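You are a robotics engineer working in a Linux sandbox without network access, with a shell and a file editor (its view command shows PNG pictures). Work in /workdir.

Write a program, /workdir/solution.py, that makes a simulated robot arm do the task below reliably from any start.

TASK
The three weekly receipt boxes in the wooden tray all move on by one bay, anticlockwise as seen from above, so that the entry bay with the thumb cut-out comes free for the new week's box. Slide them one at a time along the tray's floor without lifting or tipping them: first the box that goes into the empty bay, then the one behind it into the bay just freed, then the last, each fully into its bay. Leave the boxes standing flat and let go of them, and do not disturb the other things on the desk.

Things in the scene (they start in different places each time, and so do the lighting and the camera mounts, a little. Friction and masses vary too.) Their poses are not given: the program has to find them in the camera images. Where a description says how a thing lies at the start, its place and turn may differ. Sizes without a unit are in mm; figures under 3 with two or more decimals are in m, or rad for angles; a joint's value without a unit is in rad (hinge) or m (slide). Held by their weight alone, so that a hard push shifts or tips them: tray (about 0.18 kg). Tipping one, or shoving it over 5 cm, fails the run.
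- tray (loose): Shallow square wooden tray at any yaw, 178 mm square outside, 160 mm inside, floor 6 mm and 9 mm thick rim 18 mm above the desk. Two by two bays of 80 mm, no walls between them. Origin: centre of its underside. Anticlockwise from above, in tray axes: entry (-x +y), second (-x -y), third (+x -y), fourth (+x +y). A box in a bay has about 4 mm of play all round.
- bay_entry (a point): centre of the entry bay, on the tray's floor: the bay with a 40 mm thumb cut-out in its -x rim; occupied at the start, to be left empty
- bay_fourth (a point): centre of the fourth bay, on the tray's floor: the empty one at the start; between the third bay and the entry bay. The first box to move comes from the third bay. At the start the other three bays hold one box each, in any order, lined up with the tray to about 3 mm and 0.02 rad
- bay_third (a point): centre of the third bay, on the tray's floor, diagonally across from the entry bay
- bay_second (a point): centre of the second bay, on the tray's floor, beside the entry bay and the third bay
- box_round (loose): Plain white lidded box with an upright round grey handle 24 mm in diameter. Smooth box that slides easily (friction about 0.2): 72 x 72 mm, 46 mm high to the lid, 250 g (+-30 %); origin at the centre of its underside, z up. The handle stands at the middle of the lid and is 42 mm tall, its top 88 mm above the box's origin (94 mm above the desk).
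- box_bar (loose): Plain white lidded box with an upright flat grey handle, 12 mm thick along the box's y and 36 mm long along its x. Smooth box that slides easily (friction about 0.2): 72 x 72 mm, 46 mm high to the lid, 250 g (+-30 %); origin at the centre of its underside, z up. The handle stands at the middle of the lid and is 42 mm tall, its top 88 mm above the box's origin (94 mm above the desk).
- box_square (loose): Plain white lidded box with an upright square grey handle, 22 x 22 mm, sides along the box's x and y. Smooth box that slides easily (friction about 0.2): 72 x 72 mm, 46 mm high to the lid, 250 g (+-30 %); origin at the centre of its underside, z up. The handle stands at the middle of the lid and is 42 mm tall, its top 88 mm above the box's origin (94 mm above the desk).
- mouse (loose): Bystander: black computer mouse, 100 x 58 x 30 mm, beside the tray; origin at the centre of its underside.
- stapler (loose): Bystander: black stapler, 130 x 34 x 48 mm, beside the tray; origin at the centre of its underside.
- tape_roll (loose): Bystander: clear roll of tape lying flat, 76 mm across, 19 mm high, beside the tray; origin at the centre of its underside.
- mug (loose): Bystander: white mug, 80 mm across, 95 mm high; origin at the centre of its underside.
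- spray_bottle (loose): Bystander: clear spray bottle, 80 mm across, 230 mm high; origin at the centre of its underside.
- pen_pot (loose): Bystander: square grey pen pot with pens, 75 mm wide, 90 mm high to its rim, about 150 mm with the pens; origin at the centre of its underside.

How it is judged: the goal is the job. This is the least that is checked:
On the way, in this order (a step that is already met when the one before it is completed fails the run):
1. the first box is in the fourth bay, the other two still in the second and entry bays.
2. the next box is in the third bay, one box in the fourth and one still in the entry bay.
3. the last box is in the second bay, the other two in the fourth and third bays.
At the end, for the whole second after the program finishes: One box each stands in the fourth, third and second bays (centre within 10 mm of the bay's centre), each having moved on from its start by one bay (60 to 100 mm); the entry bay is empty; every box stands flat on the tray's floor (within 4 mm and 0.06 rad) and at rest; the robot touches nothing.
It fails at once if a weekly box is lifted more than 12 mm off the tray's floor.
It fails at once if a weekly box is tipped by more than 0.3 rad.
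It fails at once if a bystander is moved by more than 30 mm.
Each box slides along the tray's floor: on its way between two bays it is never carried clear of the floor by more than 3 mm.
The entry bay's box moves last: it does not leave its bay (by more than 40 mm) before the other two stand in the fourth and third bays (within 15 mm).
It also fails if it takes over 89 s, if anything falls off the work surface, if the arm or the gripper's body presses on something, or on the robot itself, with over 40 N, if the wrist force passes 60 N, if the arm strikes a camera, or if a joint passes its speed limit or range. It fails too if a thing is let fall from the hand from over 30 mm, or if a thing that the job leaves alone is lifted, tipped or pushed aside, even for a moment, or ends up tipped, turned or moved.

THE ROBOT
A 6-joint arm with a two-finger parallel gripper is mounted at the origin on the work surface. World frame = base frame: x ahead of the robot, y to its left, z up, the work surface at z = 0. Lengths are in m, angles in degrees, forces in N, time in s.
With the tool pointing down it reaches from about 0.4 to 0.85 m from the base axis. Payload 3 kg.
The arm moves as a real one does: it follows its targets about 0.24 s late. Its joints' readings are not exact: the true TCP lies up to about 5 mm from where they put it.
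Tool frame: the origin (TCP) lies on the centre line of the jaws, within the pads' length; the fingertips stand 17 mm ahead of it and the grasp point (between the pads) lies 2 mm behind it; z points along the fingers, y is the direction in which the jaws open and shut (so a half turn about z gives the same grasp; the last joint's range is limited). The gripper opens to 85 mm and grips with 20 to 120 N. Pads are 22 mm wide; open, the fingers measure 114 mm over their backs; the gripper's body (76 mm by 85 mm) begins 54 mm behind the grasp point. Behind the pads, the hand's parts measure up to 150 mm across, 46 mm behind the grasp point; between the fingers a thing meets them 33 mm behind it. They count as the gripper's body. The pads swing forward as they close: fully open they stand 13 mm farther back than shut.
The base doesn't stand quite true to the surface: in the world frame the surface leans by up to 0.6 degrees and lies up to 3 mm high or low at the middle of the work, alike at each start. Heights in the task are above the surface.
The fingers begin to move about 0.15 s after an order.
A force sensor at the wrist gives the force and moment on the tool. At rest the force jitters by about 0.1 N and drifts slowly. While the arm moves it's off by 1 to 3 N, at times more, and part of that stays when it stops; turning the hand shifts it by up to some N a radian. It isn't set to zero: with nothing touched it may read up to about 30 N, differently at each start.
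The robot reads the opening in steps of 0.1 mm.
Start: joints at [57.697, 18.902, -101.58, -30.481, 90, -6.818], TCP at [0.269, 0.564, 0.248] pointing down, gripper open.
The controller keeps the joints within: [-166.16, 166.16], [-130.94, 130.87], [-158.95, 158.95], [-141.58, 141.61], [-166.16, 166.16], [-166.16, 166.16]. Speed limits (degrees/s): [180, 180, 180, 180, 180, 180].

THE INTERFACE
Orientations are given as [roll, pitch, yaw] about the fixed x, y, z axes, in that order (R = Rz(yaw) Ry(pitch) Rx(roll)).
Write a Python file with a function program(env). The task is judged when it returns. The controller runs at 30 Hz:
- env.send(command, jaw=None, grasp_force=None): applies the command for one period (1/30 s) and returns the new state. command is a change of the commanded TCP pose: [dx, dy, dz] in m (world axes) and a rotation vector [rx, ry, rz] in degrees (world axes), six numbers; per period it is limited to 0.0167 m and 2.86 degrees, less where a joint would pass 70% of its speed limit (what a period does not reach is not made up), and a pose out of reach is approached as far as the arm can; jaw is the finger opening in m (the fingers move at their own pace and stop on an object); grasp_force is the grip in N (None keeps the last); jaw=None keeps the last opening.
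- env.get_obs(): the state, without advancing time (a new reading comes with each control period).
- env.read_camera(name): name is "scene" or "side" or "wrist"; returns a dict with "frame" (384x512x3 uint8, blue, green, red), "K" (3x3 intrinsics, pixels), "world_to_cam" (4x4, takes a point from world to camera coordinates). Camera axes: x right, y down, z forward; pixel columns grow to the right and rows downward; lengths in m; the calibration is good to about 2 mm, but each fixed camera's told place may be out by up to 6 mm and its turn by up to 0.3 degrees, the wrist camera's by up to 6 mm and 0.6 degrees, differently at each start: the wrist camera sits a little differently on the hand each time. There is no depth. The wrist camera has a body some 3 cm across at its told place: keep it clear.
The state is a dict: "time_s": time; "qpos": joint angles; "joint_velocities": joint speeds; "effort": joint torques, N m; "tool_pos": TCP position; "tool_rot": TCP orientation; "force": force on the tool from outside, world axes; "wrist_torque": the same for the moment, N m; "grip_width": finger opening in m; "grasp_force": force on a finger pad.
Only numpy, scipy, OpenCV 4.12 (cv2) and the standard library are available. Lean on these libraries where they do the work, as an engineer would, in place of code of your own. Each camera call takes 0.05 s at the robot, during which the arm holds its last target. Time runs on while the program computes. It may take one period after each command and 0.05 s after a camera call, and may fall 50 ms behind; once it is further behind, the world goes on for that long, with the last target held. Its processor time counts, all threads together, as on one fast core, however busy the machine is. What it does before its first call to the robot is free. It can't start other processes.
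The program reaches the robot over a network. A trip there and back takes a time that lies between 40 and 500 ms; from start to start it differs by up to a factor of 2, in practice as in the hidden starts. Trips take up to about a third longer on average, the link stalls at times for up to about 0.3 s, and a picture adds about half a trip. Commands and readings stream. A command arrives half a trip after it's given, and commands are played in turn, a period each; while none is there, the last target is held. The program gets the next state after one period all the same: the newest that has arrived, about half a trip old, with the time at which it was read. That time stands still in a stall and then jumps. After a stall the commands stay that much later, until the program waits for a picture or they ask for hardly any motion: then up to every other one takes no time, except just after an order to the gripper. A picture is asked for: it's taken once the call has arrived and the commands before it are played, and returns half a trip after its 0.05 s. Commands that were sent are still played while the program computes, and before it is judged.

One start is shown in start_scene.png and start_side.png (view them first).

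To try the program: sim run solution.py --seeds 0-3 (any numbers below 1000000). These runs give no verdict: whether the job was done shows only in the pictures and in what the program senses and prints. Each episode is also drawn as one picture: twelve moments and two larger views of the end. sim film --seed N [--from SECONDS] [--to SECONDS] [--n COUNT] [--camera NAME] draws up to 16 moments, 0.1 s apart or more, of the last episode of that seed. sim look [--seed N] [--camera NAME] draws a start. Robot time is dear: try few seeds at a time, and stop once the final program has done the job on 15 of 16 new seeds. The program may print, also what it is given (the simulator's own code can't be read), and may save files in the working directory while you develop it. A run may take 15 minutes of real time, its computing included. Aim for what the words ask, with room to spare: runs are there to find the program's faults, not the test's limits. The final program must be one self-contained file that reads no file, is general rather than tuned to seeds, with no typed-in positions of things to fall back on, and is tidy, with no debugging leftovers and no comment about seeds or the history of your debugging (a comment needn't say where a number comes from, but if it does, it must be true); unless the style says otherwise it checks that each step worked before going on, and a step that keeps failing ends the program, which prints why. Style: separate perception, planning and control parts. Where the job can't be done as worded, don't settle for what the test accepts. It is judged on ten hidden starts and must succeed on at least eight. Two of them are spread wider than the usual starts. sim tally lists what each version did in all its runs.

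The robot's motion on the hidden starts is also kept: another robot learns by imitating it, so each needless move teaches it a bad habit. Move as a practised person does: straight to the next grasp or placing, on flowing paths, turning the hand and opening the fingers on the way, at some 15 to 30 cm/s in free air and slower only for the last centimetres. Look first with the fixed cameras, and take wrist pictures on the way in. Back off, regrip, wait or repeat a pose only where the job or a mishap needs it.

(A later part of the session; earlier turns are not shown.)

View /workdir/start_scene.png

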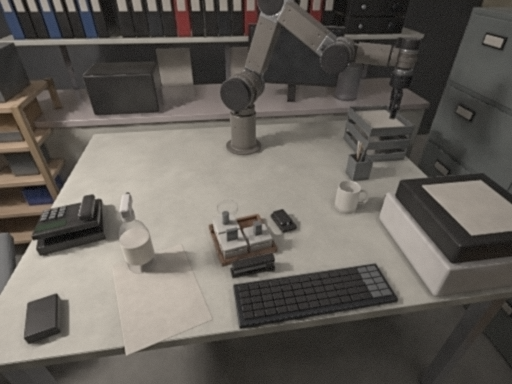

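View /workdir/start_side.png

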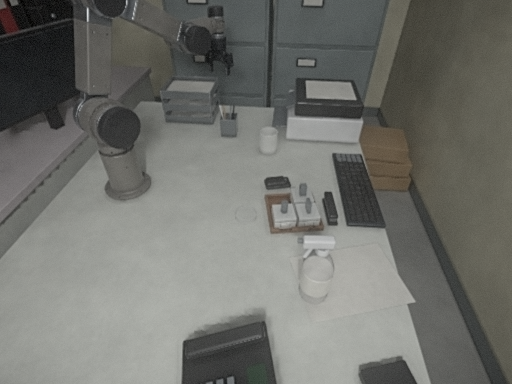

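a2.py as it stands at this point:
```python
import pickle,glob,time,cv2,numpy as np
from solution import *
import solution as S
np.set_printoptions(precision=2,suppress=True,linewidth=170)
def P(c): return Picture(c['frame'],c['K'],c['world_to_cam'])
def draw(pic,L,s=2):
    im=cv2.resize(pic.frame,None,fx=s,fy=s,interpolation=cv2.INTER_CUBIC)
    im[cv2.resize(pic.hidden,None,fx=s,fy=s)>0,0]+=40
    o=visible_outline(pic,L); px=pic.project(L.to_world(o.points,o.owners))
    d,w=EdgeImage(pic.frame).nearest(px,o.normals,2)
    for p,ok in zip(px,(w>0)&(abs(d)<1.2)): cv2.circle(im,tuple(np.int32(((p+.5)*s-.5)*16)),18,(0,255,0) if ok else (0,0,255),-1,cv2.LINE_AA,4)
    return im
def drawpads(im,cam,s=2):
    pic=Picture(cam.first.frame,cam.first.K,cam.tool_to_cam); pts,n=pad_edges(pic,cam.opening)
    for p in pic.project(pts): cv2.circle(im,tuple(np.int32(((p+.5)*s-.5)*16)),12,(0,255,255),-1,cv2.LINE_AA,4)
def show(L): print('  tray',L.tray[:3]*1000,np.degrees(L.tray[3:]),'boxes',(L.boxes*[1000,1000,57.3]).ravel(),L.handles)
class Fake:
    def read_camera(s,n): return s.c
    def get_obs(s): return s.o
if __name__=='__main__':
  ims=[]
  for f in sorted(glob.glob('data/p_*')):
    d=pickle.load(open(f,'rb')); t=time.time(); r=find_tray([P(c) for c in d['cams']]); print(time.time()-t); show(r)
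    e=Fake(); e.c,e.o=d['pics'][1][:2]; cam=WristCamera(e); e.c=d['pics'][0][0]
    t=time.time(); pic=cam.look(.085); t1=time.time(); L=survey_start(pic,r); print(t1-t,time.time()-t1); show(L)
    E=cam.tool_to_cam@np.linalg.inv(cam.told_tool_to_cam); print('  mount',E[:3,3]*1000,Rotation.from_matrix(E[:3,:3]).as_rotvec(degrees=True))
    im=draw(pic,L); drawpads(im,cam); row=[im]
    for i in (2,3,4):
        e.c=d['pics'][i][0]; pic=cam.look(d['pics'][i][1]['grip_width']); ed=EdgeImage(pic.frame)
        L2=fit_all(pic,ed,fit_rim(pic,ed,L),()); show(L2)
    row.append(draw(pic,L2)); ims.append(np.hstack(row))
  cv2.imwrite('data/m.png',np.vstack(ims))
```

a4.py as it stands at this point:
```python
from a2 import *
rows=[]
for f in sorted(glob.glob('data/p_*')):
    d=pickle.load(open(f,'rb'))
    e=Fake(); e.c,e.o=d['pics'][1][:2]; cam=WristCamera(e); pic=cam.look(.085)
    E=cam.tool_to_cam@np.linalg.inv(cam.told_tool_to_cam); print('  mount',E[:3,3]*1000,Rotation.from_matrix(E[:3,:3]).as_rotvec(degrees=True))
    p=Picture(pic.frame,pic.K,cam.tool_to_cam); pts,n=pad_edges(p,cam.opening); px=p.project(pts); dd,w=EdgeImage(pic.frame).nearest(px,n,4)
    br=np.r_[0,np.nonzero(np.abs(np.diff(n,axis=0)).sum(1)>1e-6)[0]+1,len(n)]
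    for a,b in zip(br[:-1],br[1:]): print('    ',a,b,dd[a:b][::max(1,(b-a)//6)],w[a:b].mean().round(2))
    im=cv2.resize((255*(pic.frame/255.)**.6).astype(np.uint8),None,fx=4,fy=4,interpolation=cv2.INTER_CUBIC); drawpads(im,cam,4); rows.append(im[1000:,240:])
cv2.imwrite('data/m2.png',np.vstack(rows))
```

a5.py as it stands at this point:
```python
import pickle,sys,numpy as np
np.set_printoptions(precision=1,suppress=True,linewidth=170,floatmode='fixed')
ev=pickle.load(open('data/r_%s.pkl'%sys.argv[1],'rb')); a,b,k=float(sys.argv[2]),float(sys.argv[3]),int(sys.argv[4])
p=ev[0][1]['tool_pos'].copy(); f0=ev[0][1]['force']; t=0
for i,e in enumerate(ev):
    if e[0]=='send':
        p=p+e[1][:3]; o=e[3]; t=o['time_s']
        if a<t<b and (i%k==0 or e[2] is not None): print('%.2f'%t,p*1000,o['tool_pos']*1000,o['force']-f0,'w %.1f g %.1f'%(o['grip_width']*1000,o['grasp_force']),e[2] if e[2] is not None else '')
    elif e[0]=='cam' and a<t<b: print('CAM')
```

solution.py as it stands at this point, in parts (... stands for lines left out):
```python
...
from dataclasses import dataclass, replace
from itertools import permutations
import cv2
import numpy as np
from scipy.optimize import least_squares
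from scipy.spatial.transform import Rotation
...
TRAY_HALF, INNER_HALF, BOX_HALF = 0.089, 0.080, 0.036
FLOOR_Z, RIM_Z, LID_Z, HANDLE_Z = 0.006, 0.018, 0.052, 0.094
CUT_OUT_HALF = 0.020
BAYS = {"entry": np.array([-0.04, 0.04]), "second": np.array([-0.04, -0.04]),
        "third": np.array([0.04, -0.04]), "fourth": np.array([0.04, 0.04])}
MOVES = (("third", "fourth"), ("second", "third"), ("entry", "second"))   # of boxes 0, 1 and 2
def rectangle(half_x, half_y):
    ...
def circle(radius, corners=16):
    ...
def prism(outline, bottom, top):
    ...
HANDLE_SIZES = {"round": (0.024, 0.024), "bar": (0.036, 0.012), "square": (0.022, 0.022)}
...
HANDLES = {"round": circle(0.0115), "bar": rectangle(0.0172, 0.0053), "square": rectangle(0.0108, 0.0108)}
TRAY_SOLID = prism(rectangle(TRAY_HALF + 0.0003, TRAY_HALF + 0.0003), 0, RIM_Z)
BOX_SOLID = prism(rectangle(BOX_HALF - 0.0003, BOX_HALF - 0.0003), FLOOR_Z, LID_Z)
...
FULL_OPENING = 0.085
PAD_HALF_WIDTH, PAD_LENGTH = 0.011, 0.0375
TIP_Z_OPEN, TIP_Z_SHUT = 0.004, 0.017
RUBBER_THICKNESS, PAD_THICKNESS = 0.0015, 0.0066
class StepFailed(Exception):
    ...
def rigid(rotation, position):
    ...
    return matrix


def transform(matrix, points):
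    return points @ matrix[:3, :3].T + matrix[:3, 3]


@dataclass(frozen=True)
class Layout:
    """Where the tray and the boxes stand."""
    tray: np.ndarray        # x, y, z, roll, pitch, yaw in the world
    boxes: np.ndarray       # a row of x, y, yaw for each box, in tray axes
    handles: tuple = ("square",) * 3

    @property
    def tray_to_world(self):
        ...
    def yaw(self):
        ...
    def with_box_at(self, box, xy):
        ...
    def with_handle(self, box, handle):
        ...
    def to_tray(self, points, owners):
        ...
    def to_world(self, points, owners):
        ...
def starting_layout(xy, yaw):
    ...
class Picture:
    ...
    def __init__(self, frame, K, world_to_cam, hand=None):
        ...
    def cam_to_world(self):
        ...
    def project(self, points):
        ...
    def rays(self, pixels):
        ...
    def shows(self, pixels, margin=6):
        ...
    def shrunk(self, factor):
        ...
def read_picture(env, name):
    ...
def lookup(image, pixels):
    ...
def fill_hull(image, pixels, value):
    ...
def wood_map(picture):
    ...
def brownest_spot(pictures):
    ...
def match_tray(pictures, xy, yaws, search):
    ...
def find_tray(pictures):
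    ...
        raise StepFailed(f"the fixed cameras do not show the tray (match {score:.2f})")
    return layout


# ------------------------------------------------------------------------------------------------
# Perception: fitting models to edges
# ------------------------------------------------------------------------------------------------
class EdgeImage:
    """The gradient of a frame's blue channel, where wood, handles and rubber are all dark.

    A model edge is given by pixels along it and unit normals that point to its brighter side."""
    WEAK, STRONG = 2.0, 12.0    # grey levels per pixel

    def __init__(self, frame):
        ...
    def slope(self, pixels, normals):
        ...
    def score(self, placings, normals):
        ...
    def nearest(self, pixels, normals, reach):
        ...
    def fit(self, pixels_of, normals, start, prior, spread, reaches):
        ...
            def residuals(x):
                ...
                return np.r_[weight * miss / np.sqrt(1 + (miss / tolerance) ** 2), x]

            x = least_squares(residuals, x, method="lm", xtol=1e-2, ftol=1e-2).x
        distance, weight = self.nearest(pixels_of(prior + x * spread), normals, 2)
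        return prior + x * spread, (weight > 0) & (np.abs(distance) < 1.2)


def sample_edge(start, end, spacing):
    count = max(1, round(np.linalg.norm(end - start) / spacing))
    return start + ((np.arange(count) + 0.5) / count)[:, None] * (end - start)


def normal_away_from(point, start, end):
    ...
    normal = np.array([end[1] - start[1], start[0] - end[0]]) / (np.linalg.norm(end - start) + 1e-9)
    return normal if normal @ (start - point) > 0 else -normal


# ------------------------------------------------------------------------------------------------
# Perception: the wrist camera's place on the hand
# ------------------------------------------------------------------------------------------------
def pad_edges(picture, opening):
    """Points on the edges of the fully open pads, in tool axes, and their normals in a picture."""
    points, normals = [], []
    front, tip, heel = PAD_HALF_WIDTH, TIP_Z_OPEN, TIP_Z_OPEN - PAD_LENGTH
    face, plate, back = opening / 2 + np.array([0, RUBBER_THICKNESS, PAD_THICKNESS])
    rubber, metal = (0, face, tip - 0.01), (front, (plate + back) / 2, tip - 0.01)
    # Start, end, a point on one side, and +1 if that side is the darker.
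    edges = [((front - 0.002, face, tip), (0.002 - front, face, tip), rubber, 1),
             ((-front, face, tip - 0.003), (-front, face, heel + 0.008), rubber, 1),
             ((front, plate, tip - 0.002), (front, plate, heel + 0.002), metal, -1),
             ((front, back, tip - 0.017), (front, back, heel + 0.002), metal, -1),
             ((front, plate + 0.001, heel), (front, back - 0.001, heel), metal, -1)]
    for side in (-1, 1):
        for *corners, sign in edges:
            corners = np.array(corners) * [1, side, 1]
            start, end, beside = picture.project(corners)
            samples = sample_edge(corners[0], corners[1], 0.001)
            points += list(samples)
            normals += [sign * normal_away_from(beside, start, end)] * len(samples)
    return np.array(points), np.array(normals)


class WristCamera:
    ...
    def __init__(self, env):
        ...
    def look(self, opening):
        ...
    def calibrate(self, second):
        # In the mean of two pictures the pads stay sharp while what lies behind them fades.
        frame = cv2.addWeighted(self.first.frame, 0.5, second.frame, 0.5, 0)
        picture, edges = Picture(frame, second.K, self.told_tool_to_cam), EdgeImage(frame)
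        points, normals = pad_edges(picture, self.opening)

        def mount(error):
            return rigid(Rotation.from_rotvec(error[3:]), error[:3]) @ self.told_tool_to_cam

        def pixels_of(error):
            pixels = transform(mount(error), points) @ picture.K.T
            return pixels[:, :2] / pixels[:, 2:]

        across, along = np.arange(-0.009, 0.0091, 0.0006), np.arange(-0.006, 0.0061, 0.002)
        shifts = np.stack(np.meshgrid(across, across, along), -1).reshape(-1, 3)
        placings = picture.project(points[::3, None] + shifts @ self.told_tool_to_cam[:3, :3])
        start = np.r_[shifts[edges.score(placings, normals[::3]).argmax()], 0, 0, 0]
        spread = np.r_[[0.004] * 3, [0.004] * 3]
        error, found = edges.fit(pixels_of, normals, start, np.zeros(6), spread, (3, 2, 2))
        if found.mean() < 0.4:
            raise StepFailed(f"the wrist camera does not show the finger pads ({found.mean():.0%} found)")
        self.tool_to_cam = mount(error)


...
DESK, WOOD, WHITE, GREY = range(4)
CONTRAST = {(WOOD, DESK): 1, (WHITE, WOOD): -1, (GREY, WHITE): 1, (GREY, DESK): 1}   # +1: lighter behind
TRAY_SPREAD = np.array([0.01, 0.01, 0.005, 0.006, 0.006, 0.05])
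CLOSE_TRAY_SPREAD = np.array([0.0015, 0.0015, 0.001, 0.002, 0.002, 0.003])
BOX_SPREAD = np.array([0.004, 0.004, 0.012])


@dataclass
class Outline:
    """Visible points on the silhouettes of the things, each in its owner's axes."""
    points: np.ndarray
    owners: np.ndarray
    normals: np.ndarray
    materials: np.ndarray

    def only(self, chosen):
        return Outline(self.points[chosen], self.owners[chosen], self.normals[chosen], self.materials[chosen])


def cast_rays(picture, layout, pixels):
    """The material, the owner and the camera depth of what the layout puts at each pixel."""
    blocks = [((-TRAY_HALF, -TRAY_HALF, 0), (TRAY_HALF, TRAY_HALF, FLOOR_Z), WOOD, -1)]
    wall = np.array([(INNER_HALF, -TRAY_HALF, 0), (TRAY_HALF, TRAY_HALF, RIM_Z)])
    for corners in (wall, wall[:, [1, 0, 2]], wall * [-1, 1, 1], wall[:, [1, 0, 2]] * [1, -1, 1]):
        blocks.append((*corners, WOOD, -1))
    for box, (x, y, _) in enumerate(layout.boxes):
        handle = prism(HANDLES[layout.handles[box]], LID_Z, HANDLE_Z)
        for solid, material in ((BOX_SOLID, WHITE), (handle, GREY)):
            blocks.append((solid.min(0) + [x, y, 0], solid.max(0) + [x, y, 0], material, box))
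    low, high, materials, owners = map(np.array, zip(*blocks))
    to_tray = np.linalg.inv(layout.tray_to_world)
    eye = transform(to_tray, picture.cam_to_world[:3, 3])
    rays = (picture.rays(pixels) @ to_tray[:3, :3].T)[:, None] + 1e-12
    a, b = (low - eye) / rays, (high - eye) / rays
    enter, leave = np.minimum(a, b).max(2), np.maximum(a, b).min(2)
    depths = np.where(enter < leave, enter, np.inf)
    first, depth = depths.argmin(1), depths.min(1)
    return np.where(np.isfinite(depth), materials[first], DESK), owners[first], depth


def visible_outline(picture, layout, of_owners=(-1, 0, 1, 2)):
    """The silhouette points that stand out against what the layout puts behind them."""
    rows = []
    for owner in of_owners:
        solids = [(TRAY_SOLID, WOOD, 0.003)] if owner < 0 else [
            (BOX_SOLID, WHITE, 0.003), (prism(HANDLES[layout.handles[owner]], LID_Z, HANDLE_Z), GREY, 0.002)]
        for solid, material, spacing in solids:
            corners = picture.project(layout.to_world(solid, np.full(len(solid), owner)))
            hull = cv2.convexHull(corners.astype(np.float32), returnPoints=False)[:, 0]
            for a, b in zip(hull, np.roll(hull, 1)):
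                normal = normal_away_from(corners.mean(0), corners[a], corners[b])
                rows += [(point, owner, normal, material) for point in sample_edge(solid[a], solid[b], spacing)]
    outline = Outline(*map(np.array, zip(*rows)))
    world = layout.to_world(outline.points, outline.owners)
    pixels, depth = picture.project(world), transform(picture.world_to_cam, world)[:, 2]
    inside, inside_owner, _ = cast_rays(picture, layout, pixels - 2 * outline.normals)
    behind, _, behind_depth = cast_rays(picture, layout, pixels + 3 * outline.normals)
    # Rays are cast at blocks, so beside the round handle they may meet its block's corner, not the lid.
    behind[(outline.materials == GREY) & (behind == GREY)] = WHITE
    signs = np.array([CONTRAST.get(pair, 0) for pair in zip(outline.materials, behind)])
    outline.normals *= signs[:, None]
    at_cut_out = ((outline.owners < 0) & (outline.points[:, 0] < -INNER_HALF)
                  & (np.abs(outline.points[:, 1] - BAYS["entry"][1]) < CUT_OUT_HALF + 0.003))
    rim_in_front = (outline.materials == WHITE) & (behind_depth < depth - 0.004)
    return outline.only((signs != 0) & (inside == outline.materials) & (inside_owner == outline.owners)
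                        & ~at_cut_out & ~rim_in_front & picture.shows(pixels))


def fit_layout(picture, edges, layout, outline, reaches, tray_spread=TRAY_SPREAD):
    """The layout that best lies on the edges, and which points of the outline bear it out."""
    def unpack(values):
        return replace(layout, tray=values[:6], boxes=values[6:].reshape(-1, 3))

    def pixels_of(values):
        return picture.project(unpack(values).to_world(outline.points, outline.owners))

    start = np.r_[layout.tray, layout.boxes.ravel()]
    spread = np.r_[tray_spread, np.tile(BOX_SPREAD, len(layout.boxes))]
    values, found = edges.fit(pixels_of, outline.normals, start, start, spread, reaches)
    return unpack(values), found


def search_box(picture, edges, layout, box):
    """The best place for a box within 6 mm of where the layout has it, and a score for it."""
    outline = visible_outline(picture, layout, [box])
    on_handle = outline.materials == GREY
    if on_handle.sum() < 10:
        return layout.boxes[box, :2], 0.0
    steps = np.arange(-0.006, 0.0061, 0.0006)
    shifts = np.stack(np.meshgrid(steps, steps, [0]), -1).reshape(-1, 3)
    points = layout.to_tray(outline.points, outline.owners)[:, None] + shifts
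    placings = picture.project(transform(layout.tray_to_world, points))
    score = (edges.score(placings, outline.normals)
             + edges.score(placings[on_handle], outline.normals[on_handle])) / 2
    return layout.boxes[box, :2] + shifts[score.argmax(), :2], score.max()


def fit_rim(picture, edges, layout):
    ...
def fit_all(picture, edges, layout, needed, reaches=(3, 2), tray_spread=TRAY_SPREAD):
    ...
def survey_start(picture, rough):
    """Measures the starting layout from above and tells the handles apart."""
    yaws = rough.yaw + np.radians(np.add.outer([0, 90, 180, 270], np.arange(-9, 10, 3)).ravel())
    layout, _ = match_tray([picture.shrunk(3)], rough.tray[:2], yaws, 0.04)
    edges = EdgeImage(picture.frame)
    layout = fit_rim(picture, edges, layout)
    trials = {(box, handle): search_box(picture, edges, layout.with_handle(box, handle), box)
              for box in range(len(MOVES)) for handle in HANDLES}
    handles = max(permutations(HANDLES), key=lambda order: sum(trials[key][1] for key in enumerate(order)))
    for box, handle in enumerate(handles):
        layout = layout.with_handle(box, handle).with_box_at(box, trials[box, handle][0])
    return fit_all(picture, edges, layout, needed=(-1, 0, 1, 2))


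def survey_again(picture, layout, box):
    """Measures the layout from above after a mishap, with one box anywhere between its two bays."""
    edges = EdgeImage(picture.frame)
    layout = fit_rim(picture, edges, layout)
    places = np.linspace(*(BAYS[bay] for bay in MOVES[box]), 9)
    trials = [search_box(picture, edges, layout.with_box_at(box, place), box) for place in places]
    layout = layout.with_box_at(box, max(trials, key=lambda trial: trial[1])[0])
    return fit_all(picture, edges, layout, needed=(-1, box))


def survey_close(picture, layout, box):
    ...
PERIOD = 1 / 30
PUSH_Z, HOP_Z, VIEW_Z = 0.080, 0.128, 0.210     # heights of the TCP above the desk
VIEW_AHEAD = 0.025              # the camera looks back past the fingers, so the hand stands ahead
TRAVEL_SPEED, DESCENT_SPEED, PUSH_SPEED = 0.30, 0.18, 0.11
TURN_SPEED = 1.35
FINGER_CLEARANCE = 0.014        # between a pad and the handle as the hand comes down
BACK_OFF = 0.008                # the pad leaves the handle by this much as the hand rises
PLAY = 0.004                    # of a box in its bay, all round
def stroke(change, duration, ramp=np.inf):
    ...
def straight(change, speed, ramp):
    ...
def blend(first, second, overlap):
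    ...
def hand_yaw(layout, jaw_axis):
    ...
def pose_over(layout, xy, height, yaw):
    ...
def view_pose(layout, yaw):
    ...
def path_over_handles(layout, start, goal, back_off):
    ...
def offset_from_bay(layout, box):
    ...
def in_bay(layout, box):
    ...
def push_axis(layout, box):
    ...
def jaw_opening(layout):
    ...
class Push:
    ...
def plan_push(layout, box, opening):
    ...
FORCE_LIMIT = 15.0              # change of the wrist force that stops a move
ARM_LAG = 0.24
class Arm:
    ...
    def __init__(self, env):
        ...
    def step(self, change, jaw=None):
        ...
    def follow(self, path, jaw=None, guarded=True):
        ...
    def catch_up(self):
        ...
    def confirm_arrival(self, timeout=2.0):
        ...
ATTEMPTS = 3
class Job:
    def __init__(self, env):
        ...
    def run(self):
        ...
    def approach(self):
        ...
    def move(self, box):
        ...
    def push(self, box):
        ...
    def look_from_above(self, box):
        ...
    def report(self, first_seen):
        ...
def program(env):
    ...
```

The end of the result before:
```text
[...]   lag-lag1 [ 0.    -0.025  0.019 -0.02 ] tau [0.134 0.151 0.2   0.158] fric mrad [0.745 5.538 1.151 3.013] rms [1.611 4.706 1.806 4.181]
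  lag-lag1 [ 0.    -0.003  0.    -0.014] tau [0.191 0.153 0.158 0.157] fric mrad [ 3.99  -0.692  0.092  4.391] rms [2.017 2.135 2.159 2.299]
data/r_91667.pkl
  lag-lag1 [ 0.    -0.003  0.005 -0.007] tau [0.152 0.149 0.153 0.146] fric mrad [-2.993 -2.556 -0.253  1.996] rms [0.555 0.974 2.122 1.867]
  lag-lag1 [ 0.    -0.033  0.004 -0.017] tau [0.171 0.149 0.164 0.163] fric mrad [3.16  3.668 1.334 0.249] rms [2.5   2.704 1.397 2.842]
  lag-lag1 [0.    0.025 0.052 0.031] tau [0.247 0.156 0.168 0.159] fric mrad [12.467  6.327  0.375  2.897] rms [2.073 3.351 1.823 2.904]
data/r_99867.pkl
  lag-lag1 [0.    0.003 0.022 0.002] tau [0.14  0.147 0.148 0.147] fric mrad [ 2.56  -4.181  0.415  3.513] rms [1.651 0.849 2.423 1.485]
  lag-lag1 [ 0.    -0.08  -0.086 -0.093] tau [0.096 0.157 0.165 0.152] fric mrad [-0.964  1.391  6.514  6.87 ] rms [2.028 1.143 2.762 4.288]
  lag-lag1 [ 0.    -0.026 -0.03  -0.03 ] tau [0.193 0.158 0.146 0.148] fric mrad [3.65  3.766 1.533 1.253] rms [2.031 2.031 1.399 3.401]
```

```bash
cd /workdir; python - <<'E'
s=open('solution.py').read()
a=s.index('class EdgeImage:'); b=s.index('def sample_edge')
s=s[:a]+'''@dataclass
class Outline:
    """Points on a model's edges, each in its owner's axes."""
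    points: np.ndarray
    normals: np.ndarray     # in the picture, pointing to the lighter side
    on_wood: np.ndarray     # whether the darker side is wood
    on_handle: np.ndarray
    owners: np.ndarray

    def only(self, chosen):
        return Outline(*(column[chosen] for column in vars(self).values()))


def gradient(image):
    image = cv2.GaussianBlur(image, (0, 0), 0.8)
    return np.dstack([cv2.Sobel(image, cv2.CV_32F, *order, scale=1 / 8) for order in ((1, 0), (0, 1))])


class EdgeImage:
    """A picture's edges: those between greys, and those with wood on their darker side."""
    WEAK, STRONG = 2.0, 12.0    # grey levels per pixel

    def __init__(self, picture):
        blue, green, red = cv2.split(picture.frame.astype(np.float32))
        # In this mix of channels wood is near black whether it is lit or in shadow.
        wood = gradient(2 * blue - red)
        pixels = np.dstack(np.meshgrid(np.arange(blue.shape[1]), np.arange(blue.shape[0]))).astype(np.float32)
        darker_side = pixels - 2 * wood / (cv2.magnitude(*cv2.split(wood))[..., None] + 1e-6)
        wood *= lookup(wood_map(picture), darker_side)[..., None]
        self.gradients = np.dstack([gradient(green), wood])

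    def slope(self, pixels, outline):
        wood = outline.on_wood[:, None]
        return np.einsum("npc,nc->np", lookup(self.gradients, pixels),
                         np.c_[outline.normals * ~wood, outline.normals * wood])

    def score(self, placings, outline):
        """How well each of several placings (points x placings x 2) lies on edges, up to 1."""
        return np.tanh(self.slope(placings, outline) / self.STRONG).mean(0)

    def nearest(self, pixels, outline, reach):
        """The distance along each normal to the best edge within reach, and a weight for it."""
        step = 0.5
        offsets = np.arange(-reach - step, reach + 1.5 * step, step)
        slope = self.slope(pixels[:, None] + offsets[:, None] * outline.normals[:, None], outline)
        before, at, after = slope[:, :-2], slope[:, 1:-1], slope[:, 2:]
        merit = at * (at >= before) * (at > after) * (at > self.WEAK)
        pick = np.arange(len(pixels)), (merit * np.exp(-0.5 * (offsets[1:-1] / reach) ** 2)).argmax(1)
        bend = np.minimum(before[pick] - 2 * at[pick] + after[pick], -1e-6)
        distance = offsets[1:-1][pick[1]] + step * np.clip((before[pick] - after[pick]) / (2 * bend), -1, 1)
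        return distance, np.minimum(merit[pick] / self.STRONG, 1)

    def fit(self, pixels_of, outline, start, prior, spread, reaches):
        """Adjusts parameters until `pixels_of` them lie on edges, held loosely to prior +- spread.

        Returns the parameters and, for each point, whether an edge bears it out."""
        x = (start - prior) / spread
        for reach in reaches:
            pixels = pixels_of(prior + x * spread)
            distance, weight = self.nearest(pixels, outline, reach)
            targets, tolerance = pixels + distance[:, None] * outline.normals, reach / 3

            def residuals(x):
                miss = ((pixels_of(prior + x * spread) - targets) * outline.normals).sum(1)
                return np.r_[weight * miss / np.sqrt(1 + (miss / tolerance) ** 2), x]

            x = least_squares(residuals, x, method="lm", xtol=1e-2, ftol=1e-2).x
        distance, weight = self.nearest(pixels_of(prior + x * spread), outline, 3)
        return prior + x * spread, (weight > 0) & (np.abs(distance) < 1.8)


'''+s[b:]
a=s.index('@dataclass\nclass Outline:\n    """Visible'); b=s.index('def cast_rays')
s=s[:a]+s[b:]
def rep(a,b,n=1):
    global s
    assert s.count(a)>=1,a
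    s=s.replace(a,b)
rep('''    """Points on the edges of the fully open pads, in tool axes, and their normals in a picture."""''','''    """The outline of the fully open pads, in tool axes."""''')
rep("def pad_edges","def pad_outline")
rep("    return np.array(points), np.array(normals)\n","    no = np.zeros(len(points), bool)\n    return Outline(np.array(points), np.array(normals), on_wood=no, on_handle=no, owners=no)\n")
rep("(-front, face, heel + 0.008)","(-front, face, heel + 0.012)")
rep("((front - 0.002, face, tip)","((front - 0.003, face, tip)")
rep("((front, plate, tip - 0.002)","((front, plate, tip - 0.005)")
rep('''        picture, edges = Picture(frame, second.K, self.told_tool_to_cam), EdgeImage(frame)
        points, normals = pad_edges(picture, self.opening)
''','''        picture = Picture(frame, second.K, self.told_tool_to_cam)
        edges, outline = EdgeImage(picture), pad_outline(picture, self.opening)
        sparse = outline.only(slice(None, None, 3))
''')
rep("transform(mount(error), points)","transform(mount(error), outline.points)")
rep("points[::3, None]","sparse.points[:, None]"); rep("placings, normals[::3]","placings, sparse"); rep("edges.fit(pixels_of, normals,","edges.fit(pixels_of, outline,")
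rep("np.r_[[0.004] * 3, [0.004] * 3]","np.full(6, 0.004)")
a=s.index("    outline = Outline(*map"); b=s.index("def fit_layout")
s=s[:a]+'''    points, owners, normals, materials = map(np.array, zip(*rows))
    world = layout.to_world(points, owners)
    pixels, depth = picture.project(world), transform(picture.world_to_cam, world)[:, 2]
    inside, inside_owners, _ = cast_rays(picture, layout, pixels - 2 * normals)
    behind, _, behind_depth = cast_rays(picture, layout, pixels + 3 * normals)
    # Rays are cast at blocks, so beside the round handle they may meet its block's corner, not the lid.
    behind[(materials == GREY) & (behind == GREY)] = WHITE
    signs = np.array([CONTRAST.get(pair, 0) for pair in zip(materials, behind)])
    at_cut_out = ((owners < 0) & (points[:, 0] < -INNER_HALF)
                  & (np.abs(points[:, 1] - BAYS["entry"][1]) < CUT_OUT_HALF + 0.003))
    rim_in_front = (materials == WHITE) & (behind_depth < depth - 0.004)
    outline = Outline(points, normals * signs[:, None], materials != GREY, materials == GREY, owners)
    return outline.only((signs != 0) & (inside == materials) & (inside_owners == owners)
                        & ~at_cut_out & ~rim_in_front & picture.shows(pixels))


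'''+s[b:]
rep("edges.fit(pixels_of, outline.normals,","edges.fit(pixels_of, outline,")
rep('''    on_handle = outline.materials == GREY
''','''    on_handle = outline.on_handle
''')
rep('''    score = (edges.score(placings, outline.normals)
             + edges.score(placings[on_handle], outline.normals[on_handle])) / 2
''','''    score = edges.score(placings, outline) + edges.score(placings[on_handle], outline.only(on_handle))
''')
rep("EdgeImage(picture.frame)","EdgeImage(picture)")
open('solution.py','w').write(s)
for f in ('a2.py','a6.py'):
    s=open(f).read().replace("EdgeImage(pic.frame).nearest(px,o.normals,2)","EdgeImage(pic).nearest(px,o,3)").replace("<1.2","<1.8").replace("im[cv2.resize(pic.hidden,None,fx=s,fy=s)>0,0]+=40","im[cv2.resize(pic.hidden,None,fx=s,fy=s)>0,2]//=2"); open(f,'w').write(s)
E
python a6.py data/r_{119522,99867,121379,106142,87228,119366}.pkl | grep -v "rear gap"; python -c "
import cv2; m=cv2.imread('data/m.png'); cv2.imwrite('data/m.png',m[:384*3]); cv2.imwrite('data/m2.png',m[384*3:])
from a2 import *
ims=[]
for f in ('119522','99867','121379','119366'):
    c=[e[2] for e in pickle.load(open('data/r_%s.pkl'%f,'rb')) if e[0]=='cam']
    r=[]
    for k in (3,4):
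        p=P(c[k]); g=EdgeImage(p).gradients; r+=[wood_map(p)*255,np.hypot(g[...,2],g[...,3])*15]
    ims.append(np.hstack(r))
cv2.imwrite('data/m3.png',np.clip(np.vstack(ims),0,255).astype(np.uint8))"
```

View /workdir/data/m3.png

View /workdir/data/m.png

```text
data/r_119522.pkl
  tray [ 640.48 -103.87   -2.55] [  0.35   0.22 211.07] boxes [ 40.07 -40.53  -0.26 -39.42 -40.11  -0.36 -40.74  41.09   0.16] ('round', 'square', 'bar')
  mount [ 0.34 -2.29  2.58] [-0.   -0.15 -0.31] rough err [-5.43 15.4   3.93] score 0.89
  support 159/164 120/133 167/170 158/163
      to come [0.42 2.97] off [-0.79  1.35] dtray [-0.22  1.88  0.14] 41/46 99/106 66/73 42/54
      to come [2.33 0.65] off [2.77 2.29] dtray [ 3.05 -0.3   0.67] 70/74 9/9 129/141 0/0
      to come [ 2.48 -8.59] off [-3.76 -5.72] dtray [-1.43 -0.24  0.66] 52/61 0/0 5/13 101/131
  final [-1.64  1.07  1.4   3.93 -4.14  0.85] [0.11 0.29 0.22] [-0.65  0.09 -0.49] 158/158 116/126 129/134 155/161
data/r_99867.pkl
  tray [511.89 -44.34  -3.2 ] [  0.03   0.03 283.57] boxes [ 38.01 -41.18  -0.36 -42.26 -39.01  -0.67 -40.82  41.04   0.51] ('bar', 'round', 'square')
  mount [ 1.44 -4.49 -0.12] [0.01 0.02 0.03] rough err [-7.74 13.76  1.43] score 0.92
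  support 125/184 125/142 150/150 160/162
      to come [0.47 2.62] off [-1.19  0.71] dtray [-0.82  1.82  1.77] 51/51 92/115 39/42 49/49
      to come [ 6.42 -0.  ] off [2.21 1.78] dtray [-0.67  2.02  0.34] 46/46 79/107 91/105 53/61
      to come [ 2.41 -2.28] off [ 0.45 -1.61] dtray [ 1.54 -0.62  0.63] 55/59 0/0 9/11 95/115
  final [-3.16  0.1   0.1   2.    0.2  -0.32] [-0.15  0.45  0.32] [ 0.08  0.07 -0.48] 147/157 157/160 130/131 189/190
data/r_121379.pkl
  tray [495.04  35.82  -2.99] [  0.    -0.17 315.35] boxes [ 41.83 -40.19  -0.09 -40.33 -41.26  -0.3  -41.85  41.2    0.33] ('square', 'round', 'bar')
  mount [ 2.04  1.27 -5.44] [-0.05 -0.11 -0.23] rough err [-6.82 11.96 -0.35] score 0.92
  support 163/185 119/123 106/125 169/173
      to come [0.56 2.04] off [-2.01 -0.02] dtray [-1.48  2.22  0.88] 74/74 108/138 0/0 16/16
      to come [ 3.69 -0.19] off [2.92 0.1 ] dtray [-2.1   2.07  0.44] 51/51 64/67 88/103 42/64
      to come [ 0.66 -5.24] off [ 2.51 -0.78] dtray [-1.78  2.92 -0.08] 57/57 45/58 49/52 97/108
  final [-1.11  0.11  2.6   1.03  2.08 -0.05] [0.05 1.58 0.2 ] [-2.16  2.61 -0.22] 191/191 197/212 117/151 141/150
data/r_106142.pkl
  tray [573.78  90.2   -2.58] [  0.07   0.44 262.43] boxes [ 37.33 -39.57   0.22 -41.53 -40.57  -0.21 -43.1   39.78   0.35] ('square', 'bar', 'round')
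  mount [-1.56  0.38 -2.87] [-0.04 -0.05 -0.18] rough err [-14.38  22.63   2.57] score 0.89
  support 153/157 132/138 125/146 129/138
      to come [3.24 2.55] off [1.82 2.05] dtray [-1.48  2.52  0.74] 53/53 94/119 35/35 74/90
      to come [5.43 0.52] off [ 0.9  -0.14] dtray [-0.48  0.45  0.2 ] 1/58 16/84 98/117 40/69
      to come [ 3.52 -4.5 ] off [0.81 0.53] dtray [-0.78  1.27  0.2 ] 83/87 0/0 17/18 74/108
  final [-0.41  1.31  0.8   1.48  0.18  1.02] [ 0.1  -0.15  2.61] [-0.14  1.43  0.79] 158/158 144/157 138/143 153/165
data/r_87228.pkl
  tray [531.34  56.7   -2.68] [ -0.39   0.22 102.34] boxes [ 41.36 -40.33   0.31 -40.74 -39.8   -0.15 -40.81  39.46  -0.01] ('square', 'round', 'bar')
  mount [-2.29  1.77 -2.26] [-0.02  0.13  0.2 ] rough err [0.02 6.87 2.66] score 0.74
  support 175/198 132/145 122/136 169/180
      to come [-2.4   2.09] off [1.49 0.03] dtray [-0.07 -0.5   1.11] 71/74 106/114 0/0 8/8
      to come [ 1.18 -0.3 ] off [-2.31  2.34] dtray [-1.52  2.1   0.51] 61/76 15/15 121/134 0/0
      to come [ 0.73 -3.07] off [ 1.22 -0.92] dtray [-1.03  1.97 -0.18] 58/58 39/46 70/94 100/112
  final [ 0.76 -0.32 -1.24  2.36  2.46 -0.67] [-0.14  1.77 -0.33] [-1.32  1.5   0.1 ] 185/185 208/212 159/176 138/143
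data/r_119366.pkl
  tray [505.39 -19.08  -4.03] [ 0.08 -0.2  98.4 ] boxes [ 41.18 -38.53   0.44 -41.78 -39.99  -0.68 -41.51  41.78  -0.03] ('round', 'bar', 'square')
  mount [ 2.2   0.75 -3.  ] [ 0.08  0.08 -0.04] rough err [-6.33 10.94  1.6 ] score 0.69
  support 128/182 136/150 95/123 144/180
      to come [-1.94  1.1 ] off [ 1.85 -0.59] dtray [ 0.21 -1.25  0.19] 91/98 72/105 0/0 14/19
      to come [ 0.52 -0.62] off [-1.84 -0.99] dtray [-3.35  0.67  0.27] 75/89 12/19 75/123 0/0
      to come [-0.33 -3.47] off [ 2.13 -0.33] dtray [-0.28  0.63  1.33] 58/58 38/41 26/81 90/103
  final [ 0.9   0.25 -3.9  -2.37  2.62 -0.04] [-0.16 -0.61  0.66] [-1.03  1.49  1.03] 163/182 159/200 48/165 136/148
[ 0.36 -0.43 -1.85] [1.73 2.23 2.52]
```

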